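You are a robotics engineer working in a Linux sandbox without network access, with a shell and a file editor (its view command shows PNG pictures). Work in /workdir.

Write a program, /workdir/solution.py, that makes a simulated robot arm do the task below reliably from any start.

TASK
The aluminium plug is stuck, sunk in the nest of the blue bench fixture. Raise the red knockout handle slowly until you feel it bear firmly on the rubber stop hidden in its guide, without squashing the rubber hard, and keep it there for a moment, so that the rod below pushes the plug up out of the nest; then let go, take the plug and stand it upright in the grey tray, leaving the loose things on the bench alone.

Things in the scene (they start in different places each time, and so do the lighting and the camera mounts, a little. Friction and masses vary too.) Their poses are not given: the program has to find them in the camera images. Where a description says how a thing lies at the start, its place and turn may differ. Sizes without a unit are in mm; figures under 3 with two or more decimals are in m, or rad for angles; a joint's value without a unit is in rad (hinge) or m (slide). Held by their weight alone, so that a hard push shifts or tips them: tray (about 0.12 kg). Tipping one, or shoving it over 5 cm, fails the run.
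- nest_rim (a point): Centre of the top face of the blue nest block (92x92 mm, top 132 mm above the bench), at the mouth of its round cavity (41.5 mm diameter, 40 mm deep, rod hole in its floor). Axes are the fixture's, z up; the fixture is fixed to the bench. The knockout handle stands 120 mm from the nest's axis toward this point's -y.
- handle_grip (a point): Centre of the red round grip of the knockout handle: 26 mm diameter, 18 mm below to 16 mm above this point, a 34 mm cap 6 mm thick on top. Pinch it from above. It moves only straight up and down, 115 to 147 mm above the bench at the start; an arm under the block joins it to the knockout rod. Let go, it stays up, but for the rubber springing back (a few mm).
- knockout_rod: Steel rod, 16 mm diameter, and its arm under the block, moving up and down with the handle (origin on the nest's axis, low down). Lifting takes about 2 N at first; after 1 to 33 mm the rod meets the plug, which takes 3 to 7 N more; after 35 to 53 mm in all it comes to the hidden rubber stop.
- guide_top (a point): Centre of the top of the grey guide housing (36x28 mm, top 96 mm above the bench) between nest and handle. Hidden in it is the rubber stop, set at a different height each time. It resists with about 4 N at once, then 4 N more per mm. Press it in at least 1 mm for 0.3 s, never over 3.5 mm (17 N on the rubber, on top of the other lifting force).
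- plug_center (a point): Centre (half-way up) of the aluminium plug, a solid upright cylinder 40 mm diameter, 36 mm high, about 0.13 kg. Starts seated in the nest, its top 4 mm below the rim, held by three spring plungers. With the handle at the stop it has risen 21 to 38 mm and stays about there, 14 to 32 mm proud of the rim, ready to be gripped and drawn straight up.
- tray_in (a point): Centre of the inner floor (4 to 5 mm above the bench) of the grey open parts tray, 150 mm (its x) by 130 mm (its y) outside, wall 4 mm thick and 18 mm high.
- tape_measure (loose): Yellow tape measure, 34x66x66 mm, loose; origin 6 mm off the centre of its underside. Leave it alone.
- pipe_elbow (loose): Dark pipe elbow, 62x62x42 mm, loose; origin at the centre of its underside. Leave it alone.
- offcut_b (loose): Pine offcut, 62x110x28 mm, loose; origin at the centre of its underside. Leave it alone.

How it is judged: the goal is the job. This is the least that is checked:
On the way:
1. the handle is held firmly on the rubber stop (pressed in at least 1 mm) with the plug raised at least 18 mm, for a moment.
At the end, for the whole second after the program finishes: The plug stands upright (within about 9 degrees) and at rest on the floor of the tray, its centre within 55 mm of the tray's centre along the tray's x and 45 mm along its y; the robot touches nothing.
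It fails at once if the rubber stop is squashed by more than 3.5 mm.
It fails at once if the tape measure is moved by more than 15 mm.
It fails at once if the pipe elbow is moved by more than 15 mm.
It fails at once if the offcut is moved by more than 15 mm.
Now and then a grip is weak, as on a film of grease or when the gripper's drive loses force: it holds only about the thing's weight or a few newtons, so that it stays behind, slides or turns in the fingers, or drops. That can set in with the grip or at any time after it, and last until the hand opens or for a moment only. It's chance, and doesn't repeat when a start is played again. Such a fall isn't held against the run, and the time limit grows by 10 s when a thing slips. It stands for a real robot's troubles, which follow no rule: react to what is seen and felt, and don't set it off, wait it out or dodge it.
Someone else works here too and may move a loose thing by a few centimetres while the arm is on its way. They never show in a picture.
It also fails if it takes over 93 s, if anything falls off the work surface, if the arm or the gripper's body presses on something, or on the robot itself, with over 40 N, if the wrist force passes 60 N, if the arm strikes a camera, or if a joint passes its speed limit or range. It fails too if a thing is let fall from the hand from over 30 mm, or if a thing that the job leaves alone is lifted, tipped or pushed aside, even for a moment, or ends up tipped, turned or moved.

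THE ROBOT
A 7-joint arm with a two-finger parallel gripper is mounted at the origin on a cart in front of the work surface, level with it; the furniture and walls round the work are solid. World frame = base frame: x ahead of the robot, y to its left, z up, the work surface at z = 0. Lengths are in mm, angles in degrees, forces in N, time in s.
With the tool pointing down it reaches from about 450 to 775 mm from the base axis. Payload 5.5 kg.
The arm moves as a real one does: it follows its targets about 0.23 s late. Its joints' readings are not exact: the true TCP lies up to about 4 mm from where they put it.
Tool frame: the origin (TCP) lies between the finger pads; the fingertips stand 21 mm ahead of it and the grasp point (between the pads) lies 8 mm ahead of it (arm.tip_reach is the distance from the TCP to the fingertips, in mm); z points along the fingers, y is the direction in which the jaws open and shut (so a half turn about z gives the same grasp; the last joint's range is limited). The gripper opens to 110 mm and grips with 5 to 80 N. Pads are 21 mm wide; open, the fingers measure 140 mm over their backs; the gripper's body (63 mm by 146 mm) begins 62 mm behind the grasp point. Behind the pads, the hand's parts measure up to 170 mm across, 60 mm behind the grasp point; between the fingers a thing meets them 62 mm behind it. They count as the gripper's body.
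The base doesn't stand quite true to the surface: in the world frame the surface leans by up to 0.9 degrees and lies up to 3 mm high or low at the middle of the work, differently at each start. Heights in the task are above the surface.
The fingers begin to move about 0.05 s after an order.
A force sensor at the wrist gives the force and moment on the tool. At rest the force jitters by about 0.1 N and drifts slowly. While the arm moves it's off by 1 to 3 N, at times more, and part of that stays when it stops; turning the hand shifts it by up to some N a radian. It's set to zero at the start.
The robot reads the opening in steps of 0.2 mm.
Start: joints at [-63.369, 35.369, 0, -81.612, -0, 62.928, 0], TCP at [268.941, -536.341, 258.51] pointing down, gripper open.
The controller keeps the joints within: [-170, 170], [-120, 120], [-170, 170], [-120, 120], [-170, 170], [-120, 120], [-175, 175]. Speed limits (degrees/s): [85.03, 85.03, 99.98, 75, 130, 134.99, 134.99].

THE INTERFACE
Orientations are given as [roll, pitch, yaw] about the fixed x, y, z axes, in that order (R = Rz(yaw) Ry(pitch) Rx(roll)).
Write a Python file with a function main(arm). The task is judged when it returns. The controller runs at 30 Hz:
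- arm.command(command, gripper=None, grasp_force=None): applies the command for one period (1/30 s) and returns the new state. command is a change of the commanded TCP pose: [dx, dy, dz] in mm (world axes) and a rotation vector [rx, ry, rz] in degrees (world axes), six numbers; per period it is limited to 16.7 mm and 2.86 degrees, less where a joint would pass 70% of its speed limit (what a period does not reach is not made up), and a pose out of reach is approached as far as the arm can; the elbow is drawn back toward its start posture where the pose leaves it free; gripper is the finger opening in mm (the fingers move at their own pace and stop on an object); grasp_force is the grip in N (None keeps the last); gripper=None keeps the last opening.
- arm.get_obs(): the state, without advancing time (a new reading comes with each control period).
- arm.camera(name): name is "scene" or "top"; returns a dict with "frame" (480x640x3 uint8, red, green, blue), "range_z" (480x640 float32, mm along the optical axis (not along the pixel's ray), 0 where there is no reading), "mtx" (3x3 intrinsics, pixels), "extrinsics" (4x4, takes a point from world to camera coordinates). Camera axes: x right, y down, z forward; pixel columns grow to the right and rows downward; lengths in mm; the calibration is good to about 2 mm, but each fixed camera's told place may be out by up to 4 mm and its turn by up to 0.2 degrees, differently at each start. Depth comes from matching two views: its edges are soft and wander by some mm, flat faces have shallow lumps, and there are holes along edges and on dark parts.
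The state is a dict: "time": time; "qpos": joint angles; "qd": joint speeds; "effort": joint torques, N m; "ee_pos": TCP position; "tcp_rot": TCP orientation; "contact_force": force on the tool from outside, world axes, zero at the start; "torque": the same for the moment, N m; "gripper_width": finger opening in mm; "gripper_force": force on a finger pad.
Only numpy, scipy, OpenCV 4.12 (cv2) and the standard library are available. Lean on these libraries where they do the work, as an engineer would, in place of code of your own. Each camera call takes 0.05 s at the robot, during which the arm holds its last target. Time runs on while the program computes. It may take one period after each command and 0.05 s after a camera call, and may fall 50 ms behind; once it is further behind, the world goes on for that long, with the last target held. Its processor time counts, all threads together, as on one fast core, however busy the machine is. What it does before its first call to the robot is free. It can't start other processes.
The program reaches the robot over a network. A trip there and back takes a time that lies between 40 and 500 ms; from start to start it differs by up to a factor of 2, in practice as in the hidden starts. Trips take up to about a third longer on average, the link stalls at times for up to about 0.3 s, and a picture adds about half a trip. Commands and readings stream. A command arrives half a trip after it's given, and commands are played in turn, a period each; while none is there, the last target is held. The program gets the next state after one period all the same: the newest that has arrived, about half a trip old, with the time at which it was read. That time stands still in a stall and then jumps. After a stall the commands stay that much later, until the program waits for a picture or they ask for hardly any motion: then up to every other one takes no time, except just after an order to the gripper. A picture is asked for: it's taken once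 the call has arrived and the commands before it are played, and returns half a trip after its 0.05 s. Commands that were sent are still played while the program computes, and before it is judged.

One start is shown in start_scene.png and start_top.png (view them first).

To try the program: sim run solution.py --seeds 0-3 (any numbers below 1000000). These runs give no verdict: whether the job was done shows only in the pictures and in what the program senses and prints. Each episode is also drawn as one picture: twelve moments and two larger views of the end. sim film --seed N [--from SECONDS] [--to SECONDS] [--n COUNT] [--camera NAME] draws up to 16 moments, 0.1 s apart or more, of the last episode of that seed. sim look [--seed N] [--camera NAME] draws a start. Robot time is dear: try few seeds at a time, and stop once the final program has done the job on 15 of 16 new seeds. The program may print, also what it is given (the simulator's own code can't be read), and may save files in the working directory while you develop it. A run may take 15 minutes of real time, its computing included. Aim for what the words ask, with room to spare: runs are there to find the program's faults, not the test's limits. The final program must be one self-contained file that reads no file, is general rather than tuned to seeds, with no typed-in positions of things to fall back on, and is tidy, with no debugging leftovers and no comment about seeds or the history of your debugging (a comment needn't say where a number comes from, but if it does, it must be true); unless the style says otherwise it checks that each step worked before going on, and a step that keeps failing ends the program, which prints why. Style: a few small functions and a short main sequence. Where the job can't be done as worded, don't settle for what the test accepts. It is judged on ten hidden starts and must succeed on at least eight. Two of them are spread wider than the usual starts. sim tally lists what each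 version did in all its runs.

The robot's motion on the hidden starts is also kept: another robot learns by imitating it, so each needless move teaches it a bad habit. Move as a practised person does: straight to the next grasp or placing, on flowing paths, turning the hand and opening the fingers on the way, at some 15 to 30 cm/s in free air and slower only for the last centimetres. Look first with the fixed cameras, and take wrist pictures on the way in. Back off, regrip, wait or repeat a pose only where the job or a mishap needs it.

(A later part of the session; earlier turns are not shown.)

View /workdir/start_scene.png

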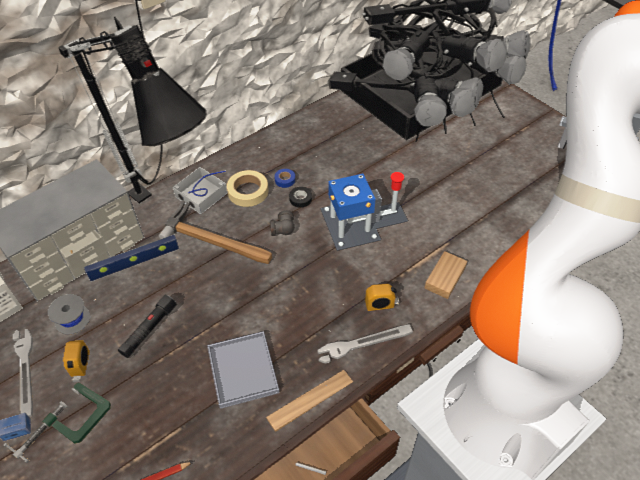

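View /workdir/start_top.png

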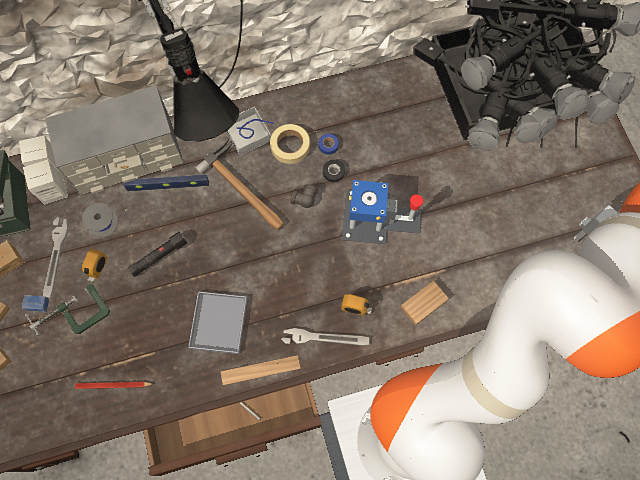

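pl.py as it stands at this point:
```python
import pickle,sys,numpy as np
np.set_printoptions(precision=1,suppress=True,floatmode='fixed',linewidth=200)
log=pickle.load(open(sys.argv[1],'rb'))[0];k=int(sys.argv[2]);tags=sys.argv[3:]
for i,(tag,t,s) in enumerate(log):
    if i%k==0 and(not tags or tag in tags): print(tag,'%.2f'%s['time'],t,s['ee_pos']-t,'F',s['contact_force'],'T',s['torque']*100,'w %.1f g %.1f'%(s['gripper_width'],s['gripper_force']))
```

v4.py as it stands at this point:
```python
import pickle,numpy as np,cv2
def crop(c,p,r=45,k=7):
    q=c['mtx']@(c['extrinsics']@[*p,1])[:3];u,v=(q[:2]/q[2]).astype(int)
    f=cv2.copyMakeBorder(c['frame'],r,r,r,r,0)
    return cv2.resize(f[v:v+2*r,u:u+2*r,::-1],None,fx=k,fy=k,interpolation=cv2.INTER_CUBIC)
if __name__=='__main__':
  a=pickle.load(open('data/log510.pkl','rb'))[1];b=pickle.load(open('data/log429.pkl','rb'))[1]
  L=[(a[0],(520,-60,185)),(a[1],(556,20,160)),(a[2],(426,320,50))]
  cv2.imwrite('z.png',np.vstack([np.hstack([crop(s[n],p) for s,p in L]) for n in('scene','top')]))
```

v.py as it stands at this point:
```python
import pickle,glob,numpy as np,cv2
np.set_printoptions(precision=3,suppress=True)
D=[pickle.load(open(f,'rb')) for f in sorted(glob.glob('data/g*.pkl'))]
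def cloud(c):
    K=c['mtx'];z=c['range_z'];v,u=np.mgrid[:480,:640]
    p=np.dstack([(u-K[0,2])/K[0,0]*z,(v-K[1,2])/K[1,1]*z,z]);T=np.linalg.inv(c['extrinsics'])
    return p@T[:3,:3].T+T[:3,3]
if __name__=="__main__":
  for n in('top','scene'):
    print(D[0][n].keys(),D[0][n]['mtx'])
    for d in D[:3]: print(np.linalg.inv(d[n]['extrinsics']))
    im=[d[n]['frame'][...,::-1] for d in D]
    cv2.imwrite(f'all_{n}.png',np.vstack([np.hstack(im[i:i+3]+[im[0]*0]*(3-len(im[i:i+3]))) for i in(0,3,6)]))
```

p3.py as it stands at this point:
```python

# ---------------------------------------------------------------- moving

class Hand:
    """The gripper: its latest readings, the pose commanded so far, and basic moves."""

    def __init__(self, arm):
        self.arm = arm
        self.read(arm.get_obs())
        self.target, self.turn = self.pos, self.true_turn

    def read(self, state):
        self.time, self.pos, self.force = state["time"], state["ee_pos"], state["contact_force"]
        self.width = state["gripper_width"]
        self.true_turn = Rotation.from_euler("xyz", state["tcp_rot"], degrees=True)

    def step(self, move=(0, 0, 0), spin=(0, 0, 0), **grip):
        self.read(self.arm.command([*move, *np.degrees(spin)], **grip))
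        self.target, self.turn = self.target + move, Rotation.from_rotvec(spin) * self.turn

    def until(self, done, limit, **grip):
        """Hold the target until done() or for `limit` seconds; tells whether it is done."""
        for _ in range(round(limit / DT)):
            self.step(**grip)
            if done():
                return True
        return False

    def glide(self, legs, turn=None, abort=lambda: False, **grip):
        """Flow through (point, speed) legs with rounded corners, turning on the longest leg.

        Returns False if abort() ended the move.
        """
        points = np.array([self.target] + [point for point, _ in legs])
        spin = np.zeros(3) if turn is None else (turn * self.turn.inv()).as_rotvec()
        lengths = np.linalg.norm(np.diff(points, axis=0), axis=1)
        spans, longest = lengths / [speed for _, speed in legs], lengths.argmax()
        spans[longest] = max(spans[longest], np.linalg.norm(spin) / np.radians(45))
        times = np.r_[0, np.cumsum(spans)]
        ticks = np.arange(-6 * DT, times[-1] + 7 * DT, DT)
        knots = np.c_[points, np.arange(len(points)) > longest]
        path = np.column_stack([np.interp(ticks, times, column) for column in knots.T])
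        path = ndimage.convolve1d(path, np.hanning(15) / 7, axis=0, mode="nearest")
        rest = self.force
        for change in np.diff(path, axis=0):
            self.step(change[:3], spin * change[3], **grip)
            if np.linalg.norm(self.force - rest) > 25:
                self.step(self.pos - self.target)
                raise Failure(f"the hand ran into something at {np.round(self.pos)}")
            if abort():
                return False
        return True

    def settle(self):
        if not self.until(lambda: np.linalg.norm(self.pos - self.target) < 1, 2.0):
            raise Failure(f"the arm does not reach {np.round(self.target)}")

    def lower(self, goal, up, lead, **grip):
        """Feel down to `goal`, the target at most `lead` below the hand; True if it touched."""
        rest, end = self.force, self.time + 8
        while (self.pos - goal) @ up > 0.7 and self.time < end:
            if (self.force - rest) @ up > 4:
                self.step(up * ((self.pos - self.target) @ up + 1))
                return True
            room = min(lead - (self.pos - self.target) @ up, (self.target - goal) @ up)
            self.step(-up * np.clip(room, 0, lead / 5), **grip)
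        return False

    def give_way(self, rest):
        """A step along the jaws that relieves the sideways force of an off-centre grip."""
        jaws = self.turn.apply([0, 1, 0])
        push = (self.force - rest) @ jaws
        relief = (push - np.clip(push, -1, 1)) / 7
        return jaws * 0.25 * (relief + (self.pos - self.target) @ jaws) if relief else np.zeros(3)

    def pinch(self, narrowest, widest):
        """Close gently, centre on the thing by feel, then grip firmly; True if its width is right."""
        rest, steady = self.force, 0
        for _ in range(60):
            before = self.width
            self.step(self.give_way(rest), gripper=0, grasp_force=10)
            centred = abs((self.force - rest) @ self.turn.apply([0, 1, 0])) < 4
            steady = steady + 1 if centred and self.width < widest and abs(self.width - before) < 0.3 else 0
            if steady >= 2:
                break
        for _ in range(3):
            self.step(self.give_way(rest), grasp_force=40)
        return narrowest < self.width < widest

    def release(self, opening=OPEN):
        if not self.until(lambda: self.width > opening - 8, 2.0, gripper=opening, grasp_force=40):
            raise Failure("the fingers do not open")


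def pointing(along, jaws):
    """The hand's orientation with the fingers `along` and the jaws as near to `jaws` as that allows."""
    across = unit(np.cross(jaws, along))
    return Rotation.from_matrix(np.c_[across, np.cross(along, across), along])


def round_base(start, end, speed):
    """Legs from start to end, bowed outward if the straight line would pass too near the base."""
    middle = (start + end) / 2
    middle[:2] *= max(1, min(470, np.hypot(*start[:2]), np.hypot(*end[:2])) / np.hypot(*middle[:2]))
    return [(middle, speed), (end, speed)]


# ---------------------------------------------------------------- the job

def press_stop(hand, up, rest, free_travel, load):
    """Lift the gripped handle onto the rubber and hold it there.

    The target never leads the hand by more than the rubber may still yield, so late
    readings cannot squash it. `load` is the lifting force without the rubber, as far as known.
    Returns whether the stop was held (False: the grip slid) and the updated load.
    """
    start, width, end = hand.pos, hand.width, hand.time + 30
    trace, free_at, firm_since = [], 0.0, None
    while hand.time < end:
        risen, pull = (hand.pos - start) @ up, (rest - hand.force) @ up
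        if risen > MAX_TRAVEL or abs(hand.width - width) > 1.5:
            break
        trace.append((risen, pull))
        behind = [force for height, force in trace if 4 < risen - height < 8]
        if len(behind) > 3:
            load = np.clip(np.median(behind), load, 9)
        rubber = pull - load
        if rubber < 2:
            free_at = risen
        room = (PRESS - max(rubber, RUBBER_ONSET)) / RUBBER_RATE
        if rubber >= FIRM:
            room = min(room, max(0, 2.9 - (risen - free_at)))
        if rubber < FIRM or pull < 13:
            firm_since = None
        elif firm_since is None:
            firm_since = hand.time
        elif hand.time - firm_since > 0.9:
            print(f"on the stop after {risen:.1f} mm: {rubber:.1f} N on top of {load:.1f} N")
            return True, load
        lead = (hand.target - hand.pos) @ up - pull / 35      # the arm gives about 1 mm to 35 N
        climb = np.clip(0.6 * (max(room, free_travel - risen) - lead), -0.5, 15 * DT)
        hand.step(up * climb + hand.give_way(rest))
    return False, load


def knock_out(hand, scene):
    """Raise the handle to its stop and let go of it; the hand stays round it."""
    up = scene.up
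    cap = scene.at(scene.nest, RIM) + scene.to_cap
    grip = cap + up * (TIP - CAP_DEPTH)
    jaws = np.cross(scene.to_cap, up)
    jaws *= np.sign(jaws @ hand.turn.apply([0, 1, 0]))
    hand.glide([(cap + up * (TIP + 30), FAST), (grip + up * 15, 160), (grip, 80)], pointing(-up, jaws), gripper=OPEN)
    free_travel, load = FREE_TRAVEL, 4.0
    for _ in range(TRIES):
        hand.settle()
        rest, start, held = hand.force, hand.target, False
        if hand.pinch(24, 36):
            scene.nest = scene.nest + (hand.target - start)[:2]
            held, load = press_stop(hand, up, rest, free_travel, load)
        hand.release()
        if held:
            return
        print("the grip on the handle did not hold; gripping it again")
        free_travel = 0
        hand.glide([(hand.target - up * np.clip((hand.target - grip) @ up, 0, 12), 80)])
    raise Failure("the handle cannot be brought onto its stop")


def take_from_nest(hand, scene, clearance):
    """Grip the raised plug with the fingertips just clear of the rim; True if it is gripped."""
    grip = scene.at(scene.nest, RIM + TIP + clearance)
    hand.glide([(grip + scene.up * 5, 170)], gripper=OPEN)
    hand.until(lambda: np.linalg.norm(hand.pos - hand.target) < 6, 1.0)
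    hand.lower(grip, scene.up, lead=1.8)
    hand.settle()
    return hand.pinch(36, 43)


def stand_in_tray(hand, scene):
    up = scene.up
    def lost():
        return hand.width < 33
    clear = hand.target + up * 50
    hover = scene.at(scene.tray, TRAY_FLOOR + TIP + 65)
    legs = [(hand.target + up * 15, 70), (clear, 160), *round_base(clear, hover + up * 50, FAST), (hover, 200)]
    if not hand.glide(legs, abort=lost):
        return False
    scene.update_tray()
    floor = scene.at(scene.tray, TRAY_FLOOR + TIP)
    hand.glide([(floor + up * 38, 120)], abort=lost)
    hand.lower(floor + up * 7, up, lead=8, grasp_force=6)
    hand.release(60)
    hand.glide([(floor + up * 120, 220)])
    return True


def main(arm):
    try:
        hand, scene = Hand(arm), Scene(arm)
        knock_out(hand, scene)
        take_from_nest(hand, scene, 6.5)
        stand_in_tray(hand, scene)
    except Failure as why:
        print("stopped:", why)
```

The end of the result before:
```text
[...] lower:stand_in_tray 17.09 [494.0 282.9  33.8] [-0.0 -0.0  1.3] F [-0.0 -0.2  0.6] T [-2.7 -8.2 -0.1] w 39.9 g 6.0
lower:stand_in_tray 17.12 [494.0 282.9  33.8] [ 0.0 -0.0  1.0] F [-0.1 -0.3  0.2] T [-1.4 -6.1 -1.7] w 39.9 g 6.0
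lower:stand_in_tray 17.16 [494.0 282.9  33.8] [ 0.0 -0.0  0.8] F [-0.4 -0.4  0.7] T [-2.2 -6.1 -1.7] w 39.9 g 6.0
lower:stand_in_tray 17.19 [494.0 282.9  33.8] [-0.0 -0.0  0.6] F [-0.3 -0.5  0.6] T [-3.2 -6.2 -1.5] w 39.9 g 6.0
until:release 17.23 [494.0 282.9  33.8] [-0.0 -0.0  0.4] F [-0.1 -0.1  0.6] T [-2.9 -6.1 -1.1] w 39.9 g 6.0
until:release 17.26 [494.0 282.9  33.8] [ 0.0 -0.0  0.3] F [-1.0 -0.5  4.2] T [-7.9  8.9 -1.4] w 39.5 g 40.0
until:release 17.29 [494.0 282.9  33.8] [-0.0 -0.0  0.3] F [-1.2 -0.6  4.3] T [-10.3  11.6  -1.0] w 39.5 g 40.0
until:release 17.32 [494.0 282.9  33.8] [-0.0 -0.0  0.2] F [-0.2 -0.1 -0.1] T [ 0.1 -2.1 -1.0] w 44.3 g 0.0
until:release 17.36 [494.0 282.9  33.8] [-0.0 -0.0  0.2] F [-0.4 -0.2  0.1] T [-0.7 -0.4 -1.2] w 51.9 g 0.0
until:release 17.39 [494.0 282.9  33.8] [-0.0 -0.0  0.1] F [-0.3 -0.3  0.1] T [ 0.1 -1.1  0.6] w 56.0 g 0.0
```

```bash
cd /workdir; python3 pl.py data/L572.pkl 2 glide:stand_in_tray lower:stand_in_tray | awk '{$1="";print}' | head -64; cat > v5.py <<'E'
from v4 import *
import sys
R=[]
for f in sys.argv[1:]:
    log,sh=pickle.load(open(f,'rb'));p=log[-1][1].copy();p[2]=30
    R.append(np.hstack([crop(c,p,50,6) for _,_,c in sh[-3:]]))
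cv2.imwrite('z.png',np.vstack(R))
E
python3 v5.py data/L510.pkl data/L429.pkl data/L572.pkl
```

View /workdir/z.png

```text
 12.50 [610.6 -31.0 157.3] [-0.1 -0.0 -0.1] F [-0.4 -0.7 -0.6] T [-2.9 5.4 -0.9] w 39.3 g 40.0
 12.57 [610.6 -31.0 157.9] [-0.0 -0.0 -0.7] F [-0.3 -0.6 -0.6] T [-2.3 5.1 0.4] w 39.3 g 40.0
 12.63 [610.6 -31.0 159.6] [-0.1 -0.0 -2.4] F [-0.3 -0.7 -1.0] T [-2.0 5.2 -0.5] w 39.3 g 40.0
 12.70 [610.6 -31.1 162.7] [-0.1 0.1 -5.4] F [-0.0 -0.7 -2.0] T [-1.7 -2.2 -0.1] w 39.3 g 40.0
 12.77 [610.6 -31.1 167.3] [-0.1 0.1 -9.6] F [-0.0 -0.3 -2.3] T [-2.5 -1.2 -1.1] w 39.3 g 40.0
 12.83 [610.6 -31.2 173.7] [ -0.1 0.2 -14.8] F [-0.2 -0.1 -2.4] T [-2.2 -1.7 -1.8] w 39.3 g 40.0
 12.90 [610.5 -31.3 181.8] [ -0.0 0.2 -20.8] F [-0.4 -0.1 -3.0] T [-1.9 -1.8 0.2] w 39.3 g 40.0
 12.97 [610.1 -30.4 190.6] [ 0.4 -0.8 -26.1] F [-0.4 -1.3 -1.4] T [-7.0 4.0 0.2] w 39.3 g 40.0
 13.03 [608.4 -26.6 197.7] [ 2.0 -4.6 -28.4] F [-0.2 -0.2 -2.1] T [-1.1 -0.3 -0.3] w 39.3 g 40.0
 13.10 [605.1 -18.5 201.4] [ 5.4 -12.6 -25.8] F [ 0.4 -0.2 -1.6] T [-2.3 -1.8 0.3] w 39.3 g 40.0
 13.17 [599.9 -5.9 201.3] [ 10.1 -24.3 -18.9] F [ 0.6 -1.3 -0.7] T [-8.3 -4.2 -0.5] w 39.3 g 40.0
 13.23 [593.7 9.4 198.9] [ 15.3 -37.0 -9.8] F [ 0.7 -1.7 -0.3] T [-11.2 -5.5 -1.0] w 39.3 g 40.0
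 13.30 [587.0 25.8 195.6] [ 19.8 -47.9 -1.6] F [ 0.2 -1.5 0.4] T [-13.4 -6.0 -0.7] w 39.3 g 40.0
 13.37 [580.3 42.1 192.3] [ 23.0 -55.7 4.4] F [ 0.7 -2.0 -0.2] T [-11.3 -4.4 -0.1] w 39.3 g 40.0
 13.43 [573.7 58.5 189.0] [ 25.2 -60.5 8.3] F [ 0.1 -1.0 -0.7] T [-8.6 -3.4 -0.3] w 39.3 g 40.0
 13.50 [567.0 74.9 185.6] [ 26.5 -63.3 10.6] F [ 0.5 -1.3 -0.6] T [-4.8 -3.2 -1.8] w 39.3 g 40.0
 13.57 [560.3 91.3 182.3] [ 27.3 -64.9 11.9] F [-0.2 -0.4 -1.0] T [-2.6 -2.5 -0.8] w 39.3 g 40.0
 13.63 [553.6 107.7 179.0] [ 27.8 -65.8 12.6] F [-0.2 -1.4 -0.5] T [-2.3 -1.6 0.0] w 39.3 g 40.0
 13.70 [547.0 124.1 175.7] [ 28.1 -66.3 13.0] F [-0.4 -1.4 -1.1] T [-0.0 -0.3 -0.7] w 39.3 g 40.0
 13.77 [540.3 140.4 172.4] [ 28.2 -66.5 13.3] F [-0.3 -0.3 -1.5] T [-1.2 -0.6 -0.4] w 39.3 g 40.0
 13.83 [533.6 156.8 169.1] [ 28.3 -66.7 13.4] F [-0.3 -1.1 -0.8] T [-0.9 -1.7 -0.6] w 39.3 g 40.0
 13.90 [526.9 173.2 165.7] [ 28.4 -66.8 13.5] F [ 0.2 -0.2 -0.2] T [ 1.6 -1.3 -1.4] w 39.3 g 40.0
 13.97 [520.3 189.6 162.4] [ 28.4 -66.9 13.5] F [-0.5 -0.1 -0.4] T [-0.3 -0.0 -0.4] w 39.3 g 40.0
 14.03 [513.6 206.0 159.1] [ 28.4 -66.9 13.6] F [-0.1 -1.0 -1.0] T [-0.6 0.4 0.5] w 39.3 g 40.0
 14.10 [506.9 222.4 155.8] [ 28.4 -67.0 13.6] F [ 0.9 -0.8 -1.1] T [ 0.5 -0.9 -0.2] w 39.3 g 40.0
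 14.17 [500.2 238.7 152.5] [ 28.5 -67.0 13.6] F [ 1.1 -0.5 -0.0] T [ 1.3 -0.6 -1.3] w 39.3 g 40.0
 14.23 [493.6 254.9 149.0] [ 28.4 -66.8 13.7] F [-0.8 -0.2 -1.4] T [-0.4 -0.9 -1.1] w 39.3 g 40.0
 14.30 [487.7 269.6 144.7] [ 27.7 -65.2 14.8] F [ 0.5 0.3 -1.5] T [-0.6 -0.3 -0.1] w 39.3 g 40.0
 14.37 [483.0 281.0 138.3] [ 25.6 -60.2 17.9] F [ 0.7 -0.6 -1.3] T [ 2.5 -1.5 -0.8] w 39.3 g 40.0
 14.43 [480.3 288.0 129.2] [ 21.8 -51.2 23.5] F [-0.4 -0.7 -1.0] T [ 3.3 0.7 -0.8] w 39.3 g 40.0
 14.50 [479.2 291.0 117.9] [ 16.8 -39.2 30.5] F [-0.6 0.4 -0.4] T [ 7.7 2.1 -1.5] w 39.3 g 40.0
 14.57 [478.9 291.8 106.8] [ 11.7 -27.0 36.2] F [-1.6 1.9 0.5] T [12.3 4.3 -0.6] w 39.3 g 40.0
 14.63 [479.0 291.9 98.5] [ 7.5 -17.1 37.3] F [-1.5 1.9 0.6] T [12.1 4.2 -1.6] w 39.3 g 40.0
 14.70 [479.0 292.0 93.8] [ 4.5 -10.3 33.4] F [-0.5 1.3 0.1] T [ 9.1 2.4 -1.2] w 39.3 g 40.0
 14.77 [479.0 292.0 92.1] [ 2.7 -5.9 25.8] F [-1.0 1.1 -1.2] T [ 5.9 2.5 -0.4] w 39.3 g 40.0
 14.83 [479.0 292.0 91.8] [ 1.5 -3.4 17.6] F [-0.8 0.5 -2.0] T [ 4.0 1.9 -0.7] w 39.3 g 40.0
 15.03 [479.1 292.0 91.7] [ 0.1 -0.7 4.2] F [-0.7 -0.4 -1.7] T [ 2.3 -1.1 -1.0] w 39.3 g 40.0
 15.09 [479.6 291.6 90.8] [-0.5 -0.0 3.3] F [-0.9 0.1 -1.3] T [ 0.5 -2.2 -0.7] w 39.3 g 40.0
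 15.16 [480.9 290.8 88.4] [-1.8 1.0 4.7] F [-0.6 0.0 -1.1] T [ 1.0 -1.0 -0.9] w 39.3 g 40.0
 15.22 [483.2 289.3 84.1] [-4.1 2.5 8.2] F [-0.3 -0.1 -0.9] T [ 0.7 -1.2 -0.2] w 39.3 g 40.0
 15.29 [486.4 287.3 78.4] [-6.8 4.3 12.9] F [-0.8 -0.1 -0.2] T [ 0.7 0.7 -0.7] w 39.3 g 40.0
 15.36 [489.5 285.3 72.7] [-9.1 5.8 16.8] F [-0.9 0.5 0.1] T [ 1.1 1.7 -0.7] w 39.3 g 40.0
 15.43 [491.9 283.8 68.4] [-9.9 6.4 18.1] F [-0.4 0.1 -0.2] T [ 2.4 0.3 -0.5] w 39.3 g 40.0
 15.49 [493.2 282.9 65.9] [-9.0 5.9 16.6] F [-0.8 -0.1 -0.2] T [-0.1 -0.2 -0.1] w 39.3 g 40.0
 15.56 [493.7 282.6 65.0] [-7.1 4.6 13.1] F [-0.6 -0.3 -1.0] T [-0.7 -1.5 -0.9] w 39.3 g 40.0
 15.62 [493.8 282.5 64.8] [-5.0 3.2 9.1] F [ 0.0 -0.7 -1.2] T [-0.9 -2.8 -1.4] w 39.3 g 40.0
 15.69 [493.8 282.5 64.0] [-3.2 2.0 6.5] F [ 0.1 -0.2 -1.3] T [-2.7 -3.4 -0.6] w 39.3 g 40.0
 15.76 [493.9 282.6 61.2] [-2.0 1.1 7.0] F [-0.1 0.1 -1.1] T [-1.5 -3.4 -1.5] w 39.7 g 6.0
 15.82 [493.9 282.6 59.4] [-1.2 0.6 7.3] F [-0.2 -0.1 -0.6] T [-0.9 -1.7 -0.7] w 39.7 g 6.0
 15.89 [493.9 282.6 57.9] [-0.7 0.3 7.2] F [-0.0 -0.1 -0.6] T [ 0.1 -2.4 -0.5] w 39.7 g 6.0
 15.96 [493.9 282.6 56.2] [-0.4 0.1 7.1] F [ 0.3 -0.2 -0.2] T [-0.7 -1.1 0.1] w 39.7 g 6.0
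 16.02 [493.9 282.6 54.3] [-0.3 -0.0 7.1] F [-0.1 -0.5 0.8] T [-2.7 -2.2 -2.0] w 38.8 g 6.1
 16.09 [493.9 282.7 52.7] [-0.2 0.0 7.1] F [-0.7 0.3 1.0] T [ 2.0 4.8 -0.9] w 39.3 g 6.0
 16.16 [493.9 282.7 50.9] [-0.1 -0.0 7.1] F [-0.8 -0.1 0.6] T [ 1.7 5.1 -0.5] w 39.5 g 6.0
 16.23 [493.9 282.7 49.2] [-0.1 -0.1 7.1] F [-0.5 -0.4 1.0] T [ 2.0 6.1 -1.1] w 39.7 g 6.0
 16.29 [493.9 282.7 47.5] [-0.1 -0.1 7.1] F [-0.3 -0.2 0.7] T [ 1.4 6.3 -0.6] w 39.7 g 6.0
 16.36 [493.9 282.8 45.8] [-0.1 -0.1 7.1] F [-0.4 -0.2 1.0] T [ 1.1 5.4 -0.2] w 39.7 g 6.0
 16.43 [493.9 282.8 44.0] [-0.1 -0.1 7.1] F [-0.3 -0.1 0.8] T [0.8 5.0 0.9] w 39.7 g 6.0
 16.49 [493.9 282.8 42.3] [-0.1 -0.1 7.1] F [-0.4 -0.6 0.7] T [ 1.6 4.1 -0.1] w 39.7 g 6.0
 16.56 [493.9 282.8 40.6] [-0.1 -0.1 7.1] F [-0.5 -0.5 0.9] T [ 1.0 3.4 -1.5] w 39.7 g 6.0
 16.62 [493.9 282.8 38.8] [-0.1 -0.1 7.1] F [-0.6 0.1 0.6] T [ 0.3 1.6 -1.1] w 39.7 g 6.0
 16.69 [494.0 282.9 37.1] [-0.0 -0.1 7.1] F [-0.5 -0.4 0.6] T [-0.5 -0.1 -1.5] w 39.7 g 6.0
 16.76 [494.0 282.9 35.4] [-0.1 -0.1 7.1] F [-0.7 -0.7 0.8] T [-0.2 -1.8 -0.4] w 39.9 g 6.0
 16.82 [494.0 282.9 33.8] [-0.0 -0.1 7.0] F [-0.7 -0.4 0.9] T [-1.6 -2.2 -0.4] w 39.9 g 6.0
```

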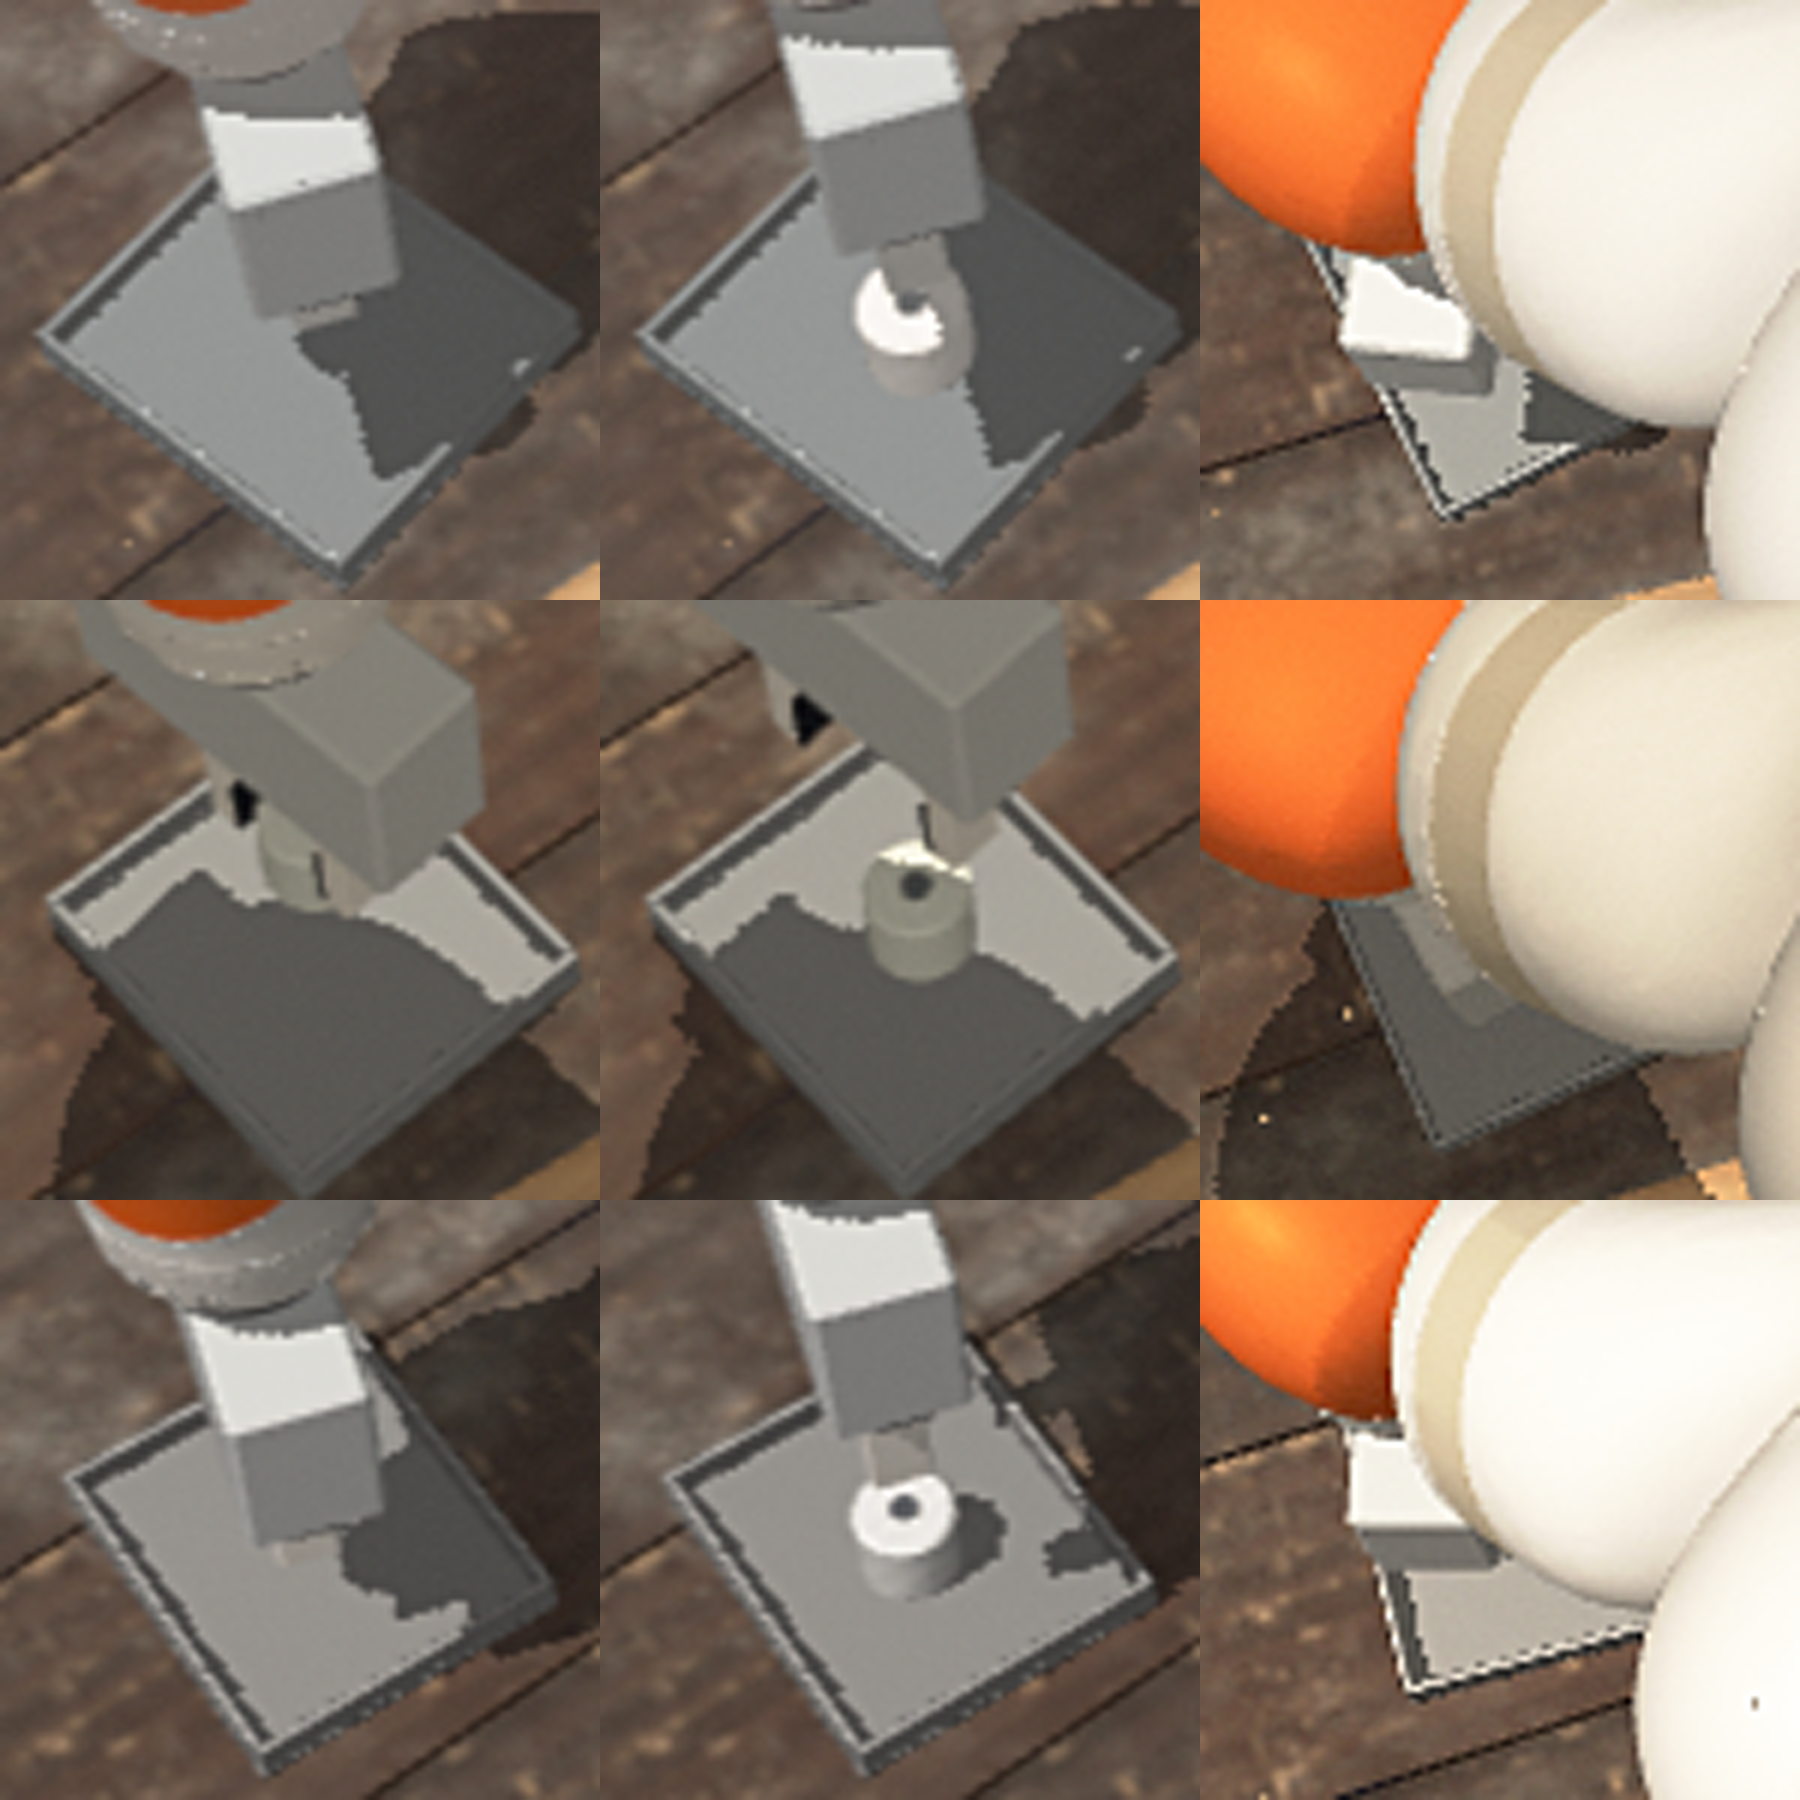

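```bash
cd /workdir; python3 - <<'E'
s=open('p3.py').read()
s=s.replace("gripper=opening, grasp_force=40","gripper=opening")
s=s.replace("rounded corners, turning on the longest leg.","rounded corners, turning while it travels sideways.")
s=s.replace('''        lengths = np.linalg.norm(np.diff(points, axis=0), axis=1)
        spans, longest = lengths / [speed for _, speed in legs], lengths.argmax()
        spans[longest] = max(spans[longest], np.linalg.norm(spin) / np.radians(45))
        times = np.r_[0, np.cumsum(spans)]
''','''        moves = np.diff(points, axis=0)
        shares = np.linalg.norm(moves * [1, 1, 0.01], axis=1) + 1e-6
        shares /= shares.sum()
        spans = np.maximum(np.linalg.norm(moves, axis=1) / [speed for _, speed in legs],
                           shares * np.linalg.norm(spin) / TURN_RATE)
        times = np.r_[0, np.cumsum(spans)]
''').replace("np.arange(len(points)) > longest]","np.r_[0, np.cumsum(shares)]]")
s=s.replace("hand.glide(legs, abort=lost)","hand.glide(legs, pointing(-up, hover), abort=lost)")
s=s.replace("lead=8, grasp_force=6","lead=7, grasp_force=10")
open('p3.py','w').write(s)
s=open('p1.py').read()
s=s.replace("TRIES = 4","TURN_RATE = np.radians(50)\nTRIES = 4")
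open('p1.py','w').write(s)
E
cat > t_drop.py <<'E'
def meddle(s,tag,g):
    if 'stand_in_tray' in tag:
        s.n+=1
        if s.n>38: return dict(gripper=70)
    return g
def stand_in_tray(hand,scene,_f=stand_in_tray):
    n=[0]
    try:
        clear=hand.target+scene.up*50; hover=scene.at(scene.tray,140)
        hand.glide([(clear,160),(hover,270)],abort=lambda:hand.width>50)
    finally: pass
    hand.glide([(scene.at(scene.nest,260),250)]);hand.settle()
    for i in range(3):
        scene.look('scene');scene.look('top');hand.until(lambda:False,.7)
E
cat > t_lay.py <<'E'
def stand_in_tray(hand,scene):
    up=scene.up
    out=unit(np.r_[scene.tray,0]);left=np.cross(up,out)
    along=-up*.5-left*.866
    clear=hand.target+up*50; hover=scene.at(scene.tray,130)
    hand.glide([(clear,160),(hover,270)],pointing(along,out))
    hand.until(lambda:False,.7)
    print(hand.pos-hand.target,np.degrees((hand.turn*hand.true_turn.inv()).magnitude()),hand.arm.get_obs()['qpos'])
    scene.look('scene')
    hand.glide([(scene.at(scene.tray,60),100)])
    print(hand.lower(scene.at(scene.tray,22),up,7,grasp_force=10),hand.pos)
    hand.release()
    hand.glide([(hand.target+up*60,150),(scene.at(scene.nest,260),250)],pointing(-up,np.r_[scene.nest,0]));hand.until(lambda:False,.7)
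    print(hand.pos-hand.target,hand.arm.get_obs()['qpos'])
    for i in range(3):
        scene.look('scene');scene.look('top');hand.until(lambda:False,.7)
E
cat p1.py p3.py wrap.py t_drop.py > dev.py; sim run dev.py --seeds 3;cat p1.py p3.py wrap.py t_lay.py > dev.py; sim run dev.py --seeds 4
```

```text
seed 3: ran (18.99 s)
  peaks (forces smoothed over 0.04 s; joint_speed as a share of its limit): {'wrist_N': 15.87, 'joint_speed': 0.33}; upsets: ['tray was moved 25 mm at 13.3 s']
  printed:
    on the stop after 42.1 mm: 10.5 N on top of 4.6 N
    /workdir/data/L619.pkl
seed 3 drawn, picture: /workdir/pics/film_15_3.png
1 run
seed 4: ran (25.77 s)
  peaks (forces smoothed over 0.04 s; joint_speed as a share of its limit): {'wrist_N': 19.79, 'joint_speed': 0.69}
  printed:
    on the stop after 45.1 mm: 11.1 N on top of 4.6 N
    [ 1.05836464 -5.28286752  0.97240966] 0.9645665884432038 [ 66.0849135   58.98275614 -17.51452817 -85.60758926 -41.27439754
      69.79682372 138.08160893]
    True [464.97165273 292.68424687  42.84698722]
    [ 1.06019644 -5.19598221  1.00228154] [ -3.70541323  30.16700063  -8.66313413 -90.0711222    5.50564693
      61.03393779  85.68615282]
    /workdir/data/L533.pkl
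seed 4 drawn, picture: /workdir/pics/film_16_4.png
1 run
```

```bash
cd /workdir; python3 - <<'E'
import pickle,numpy as np,cv2
R=[]
for f in('619','533'):
    sh=pickle.load(open(f'data/L{f}.pkl','rb'))[1]
    R.append(np.hstack([cv2.resize(c['frame'][110:430,130:510,::-1],None,fx=2.5,fy=2.5,interpolation=2) for _,_,c in sh[-2:]]))
cv2.imwrite('z.png',np.vstack(R))
E
```

View /workdir/z.png

View /workdir/pics/film_16_4.png

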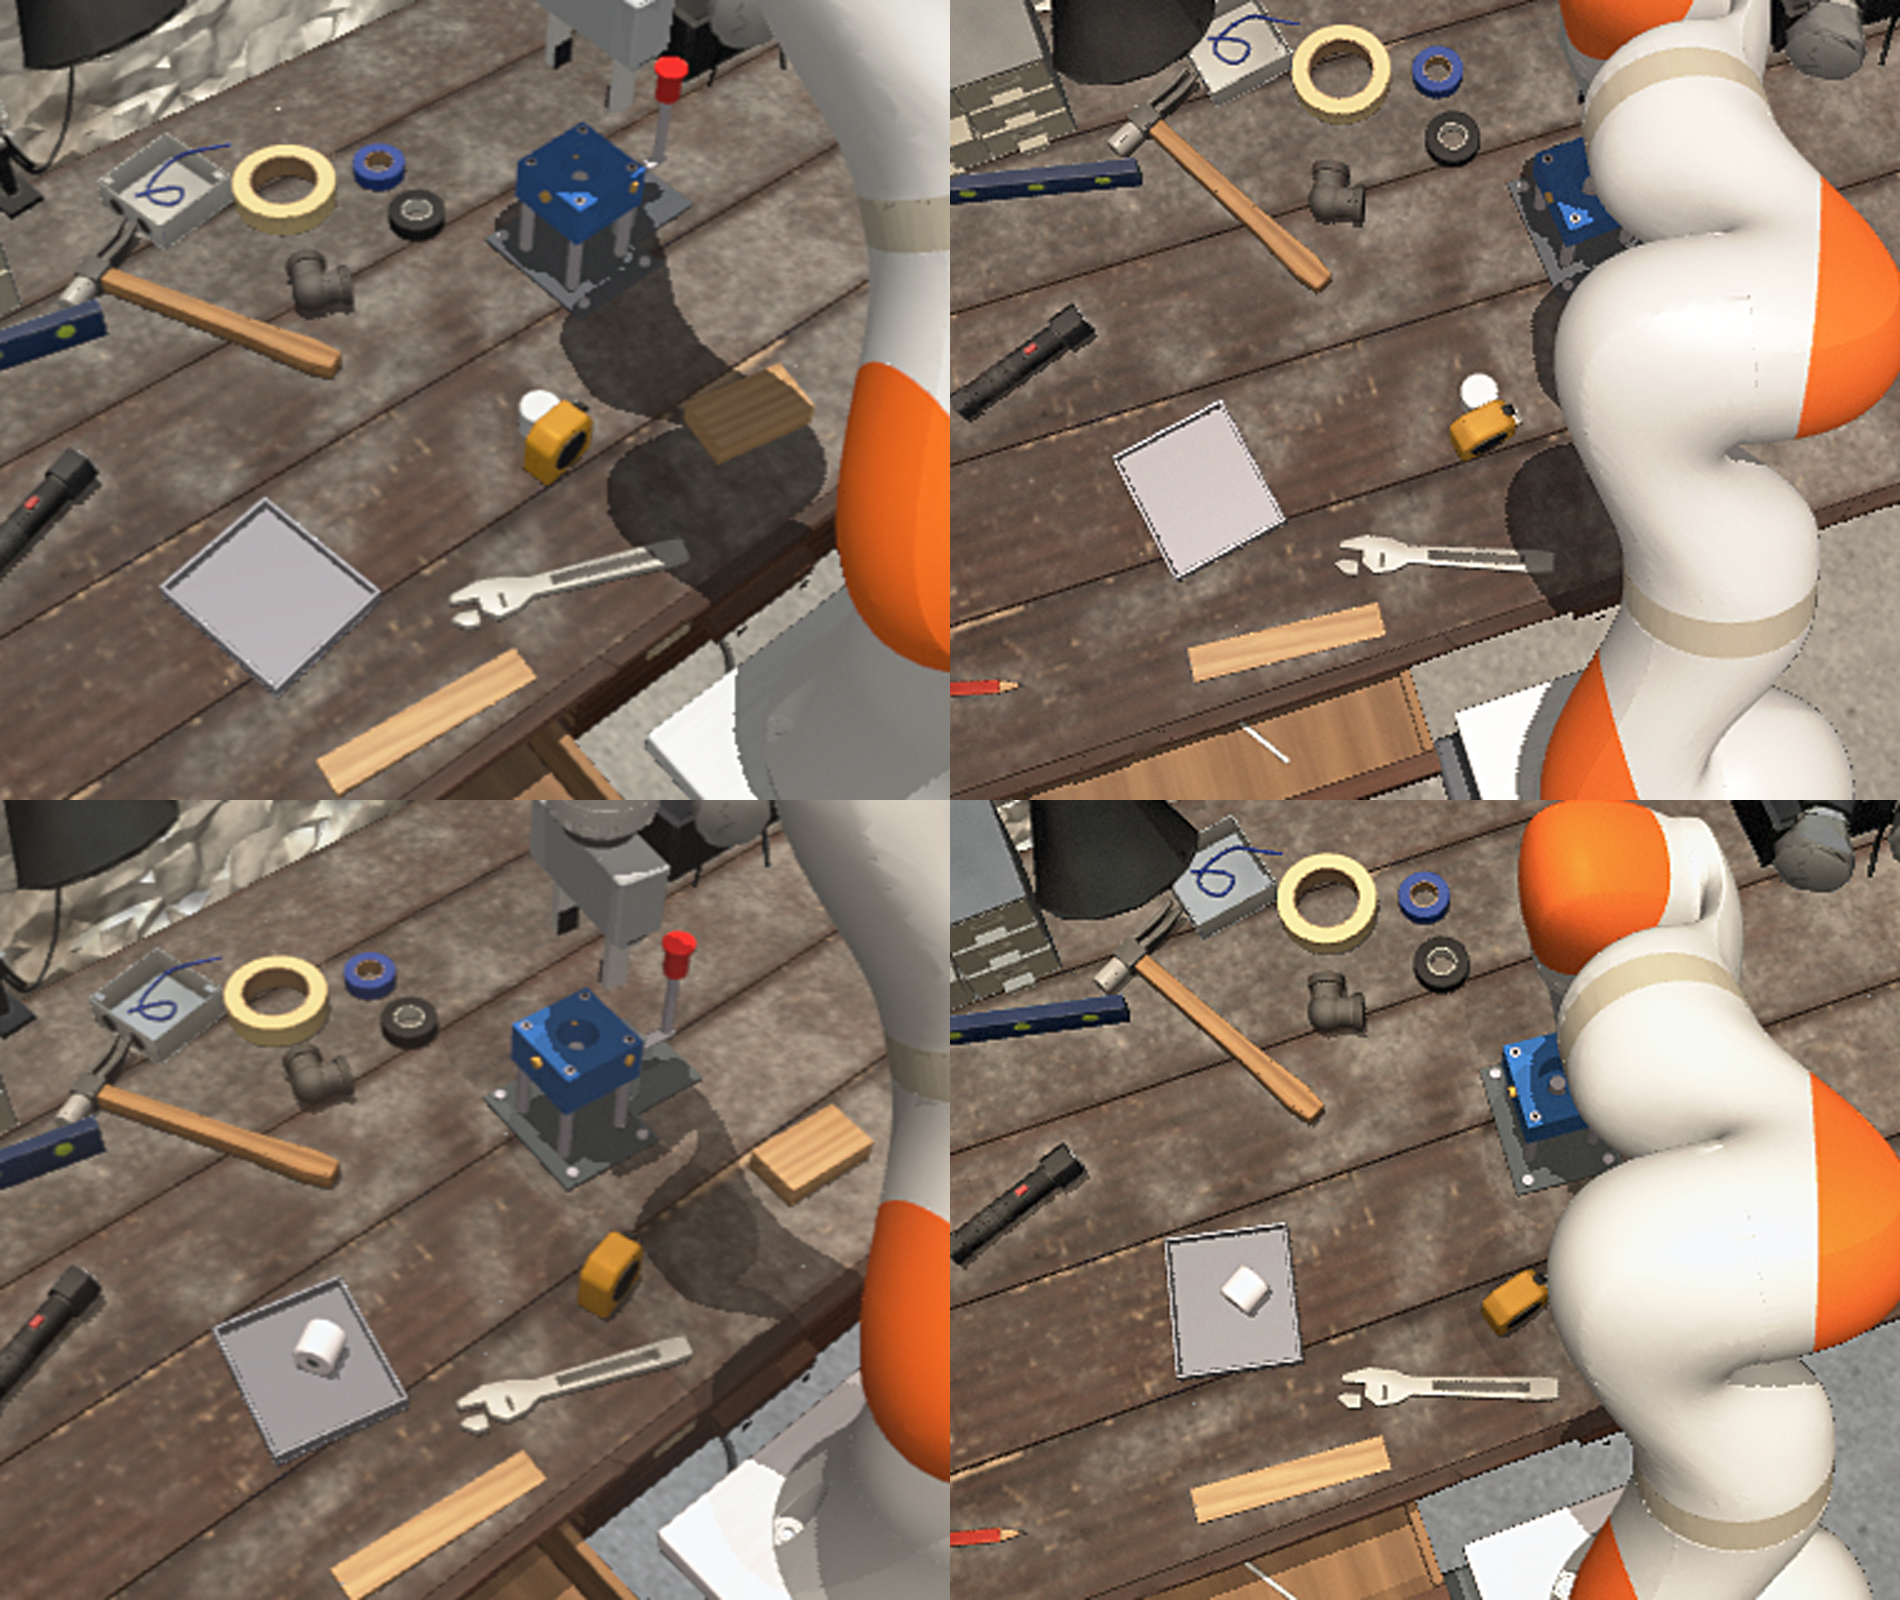

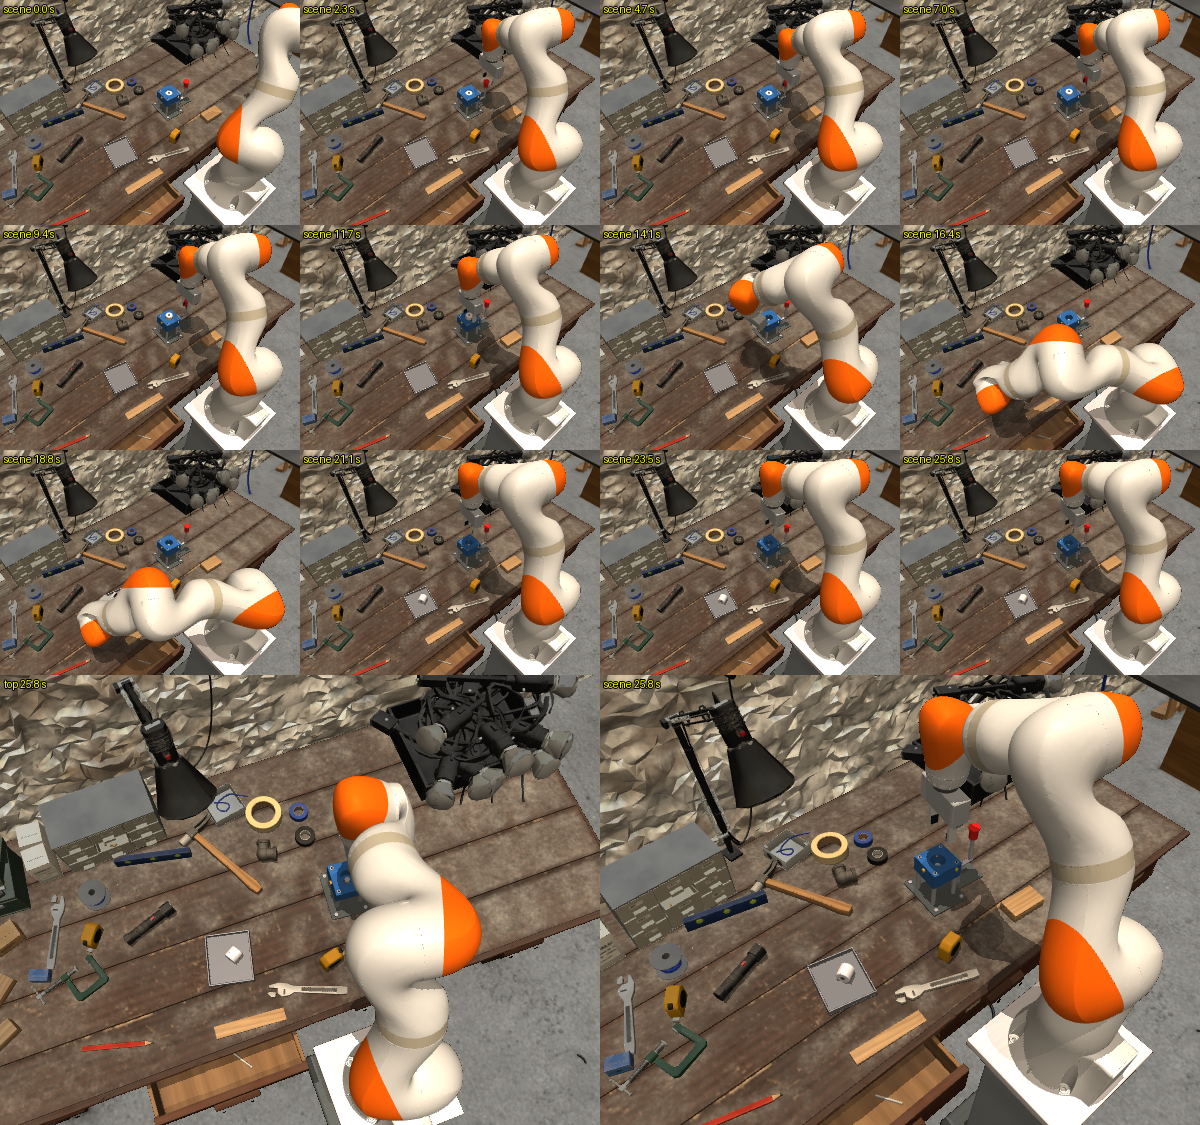

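```bash
cd /workdir; cat > p2.py <<'E'

def spot_plug(view, first):
    """The pixels of a pale thing that stands out where nothing did in the first picture, or None."""
    new = (view.height - first.height > 12) & (view.height < RIM + 50) & view.near & (view.sat < 70)
    new = cv2.morphologyEx(cv2.medianBlur(new.astype(np.uint8), 3), cv2.MORPH_OPEN, np.ones((6, 6)))
    _, labels = cv2.connectedComponents(new)
    brightness = np.bincount(labels.ravel(), (view.val * new).ravel())
    return labels == brightness.argmax() if brightness.max() > 7000 else None


def match_outline(view, centre, axis):
    """How well the plug's edges, for this axis, fit the picture near `centre`; and the pixel shift."""
    side = unit(np.cross(axis, view.eye - centre))
    end = axis * np.sign(axis @ (view.eye - centre)) * PLUG_LENGTH / 2
    turns = np.linspace(0, 2 * np.pi, 37)[:, None]
    ring = PLUG_RADIUS * (np.cos(turns) * side + np.sin(turns) * np.cross(side, axis))
    flank = np.linspace(-end, end, 8)
    lines = [view.project(centre + line) for line in (ring + end, ring[:19] - end, flank + ring[0], flank - ring[0])]
    middles = np.vstack([(line[1:] + line[:-1]) / 2 for line in lines])
    pieces = np.vstack([np.diff(line, axis=0) for line in lines])
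    shifts = np.mgrid[-6:6.1:0.5, -6:6.1:0.5].reshape(2, -1).T.astype(np.float32)
    slopes = cv2.remap(view.slopes, middles + shifts[:, None], None, cv2.INTER_LINEAR)
    lengths = np.linalg.norm(pieces, axis=1)
    across = abs(slopes[..., 0] * pieces[:, 1] - slopes[..., 1] * pieces[:, 0])
    scores = np.minimum(across, 0.12 * lengths).sum(1) / lengths.sum()
    return scores.max(), shifts[scores.argmax()]


def shows_mark(view, pixel, reach=2):
    """Whether the dark spot in the middle of the plug's top face shows near the pixel."""
    patch = cv2.getRectSubPix(view.shade, (2 * reach + 9,) * 2, tuple(map(float, pixel)))
    ring = cv2.circle(np.zeros((9, 9), np.uint8), (4, 4), 4, 1)
    return (cv2.erode(patch, ring) - cv2.blur(patch, (2, 2)))[4:-4, 4:-4].max()
E
cat > t3.py <<'E'
exec(open('p1.py').read()+open('p2.py').read())
import pickle,time,sys
np.set_printoptions(precision=2,suppress=True,linewidth=200)
from v import D
v=View(D[0]['top']);v2=View(D[0]['scene'])
for w in(v,v2):
  p=w.xyz[(D[0]['top' if w is v else 'scene']['range_z']>0)&(w.xyz[...,0]>550)&(w.xyz[...,0]<860)&(abs(w.xyz[...,1]-260)<150)&(w.height>150)]
  for z in range(250,700,50):
    q=p[(p[:,2]>z)&(p[:,2]<z+50)]
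    if len(q)>20:print(z,len(q),np.percentile(q[:,0],1),np.percentile(q[:,1],[2,98]))
AX=[np.array([0,0,1.])]+[np.array([np.cos(a),np.sin(a),0]) for a in np.radians(np.arange(0,180,15))]
for f in('510','429','572','619','533'):
    sh=pickle.load(open(f'data/L{f}.pkl','rb'))[1]
    first={n:View(c) for _,n,c in sh[:2]}
    for _,n,c in sh[-2:]:
        t=time.time();w=View(c,first[n].bench);w.shade=np.log(w.val.astype('f4')+10);w.slopes=np.dstack([cv2.Sobel(w.shade,-1,1,0,scale=1/8),cv2.Sobel(w.shade,-1,0,1,scale=1/8)])
        m=spot_plug(w,first[n])
        if m is None: print(f,n,None);continue
        top=np.percentile(w.height[m],85);c0=w.on_level(m,top-19)
        r=[match_outline(w,c0,a) for a in AX];k=np.argmax([x[0] for x in r])
        e=AX[k]*np.sign(AX[k]@(w.eye-c0))*18
        print(f,n,m.sum(),round(top,1),c0,np.array([x[0]*100 for x in r]).round(1),k,r[k][1],'mark %.2f'%shows_mark(w,w.project(c0+e)+r[k][1]),round(time.time()-t,3))
E
python3 t3.py
```

```text
350 39 722.2316 [185.641 326.41 ]
400 841 703.97437 [191.627 317.081]
450 1618 713.1163 [211.242 301.328]
500 739 771.5613 [233.48 289.02]
550 716 809.3316 [242.554 290.287]
350 23 747.2594 [286.19  320.155]
400 944 701.206 [196.621 326.071]
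450 1905 711.37683 [215.553 306.356]
500 946 764.86847 [238.833 295.187]
550 725 808.1604 [247.392 292.897]
510 scene 236 40.8 [408.94  323.85   24.055] [8.6 6.  6.1 5.5 6.3 7.8 6.9 5.1 5.  5.2 6.2 6.8 6.1] 0 [-1. -3.] mark 0.21 0.014
510 top None
429 scene 398 103.9 [391.43  349.601  83.377] [7.2 5.9 5.7 5.9 7.  8.4 7.  6.  5.7 5.2 5.4 5.9 5.4] 5 [0. 4.] mark -0.00 0.011
429 top None
572 scene 343 114.8 [448.677 297.767  94.644] [7.4 7.9 7.9 6.5 7.2 8.8 7.6 6.4 6.5 6.3 7.  6.8 6.3] 5 [-2.5  3.5] mark -0.03 0.011
572 top None
619 scene 128 48.3 [462.065  29.952  26.263] [7.1 6.2 6.  6.  5.9 7.3 6.4 6.4 6.3 6.2 6.8 7.3 6.4] 5 [1.5 2.5] mark 0.01 0.011
619 top 149 43.6 [456.014  24.375  17.927] [9.  7.8 7.  7.  7.  7.9 9.5 8.8 7.7 6.8 7.2 7.1 8.2] 6 [0.  1.5] mark 0.01 0.011
533 scene 283 42.0 [467.185 281.864  24.183] [10.1  8.3  8.5  9.2  8.2  8.2  7.6  7.6  8.5 10.4  9.5  8.7  8.8] 9 [-1.5  0.5] mark 0.56 0.011
533 top 210 45.0 [461.703 282.824  27.108] [11.1  7.9 10.1 11.6  9.7  7.9  7.6  8.   9.7 11.1  9.4  7.6  7.4] 3 [0.5 1. ] mark -0.06 0.011
```

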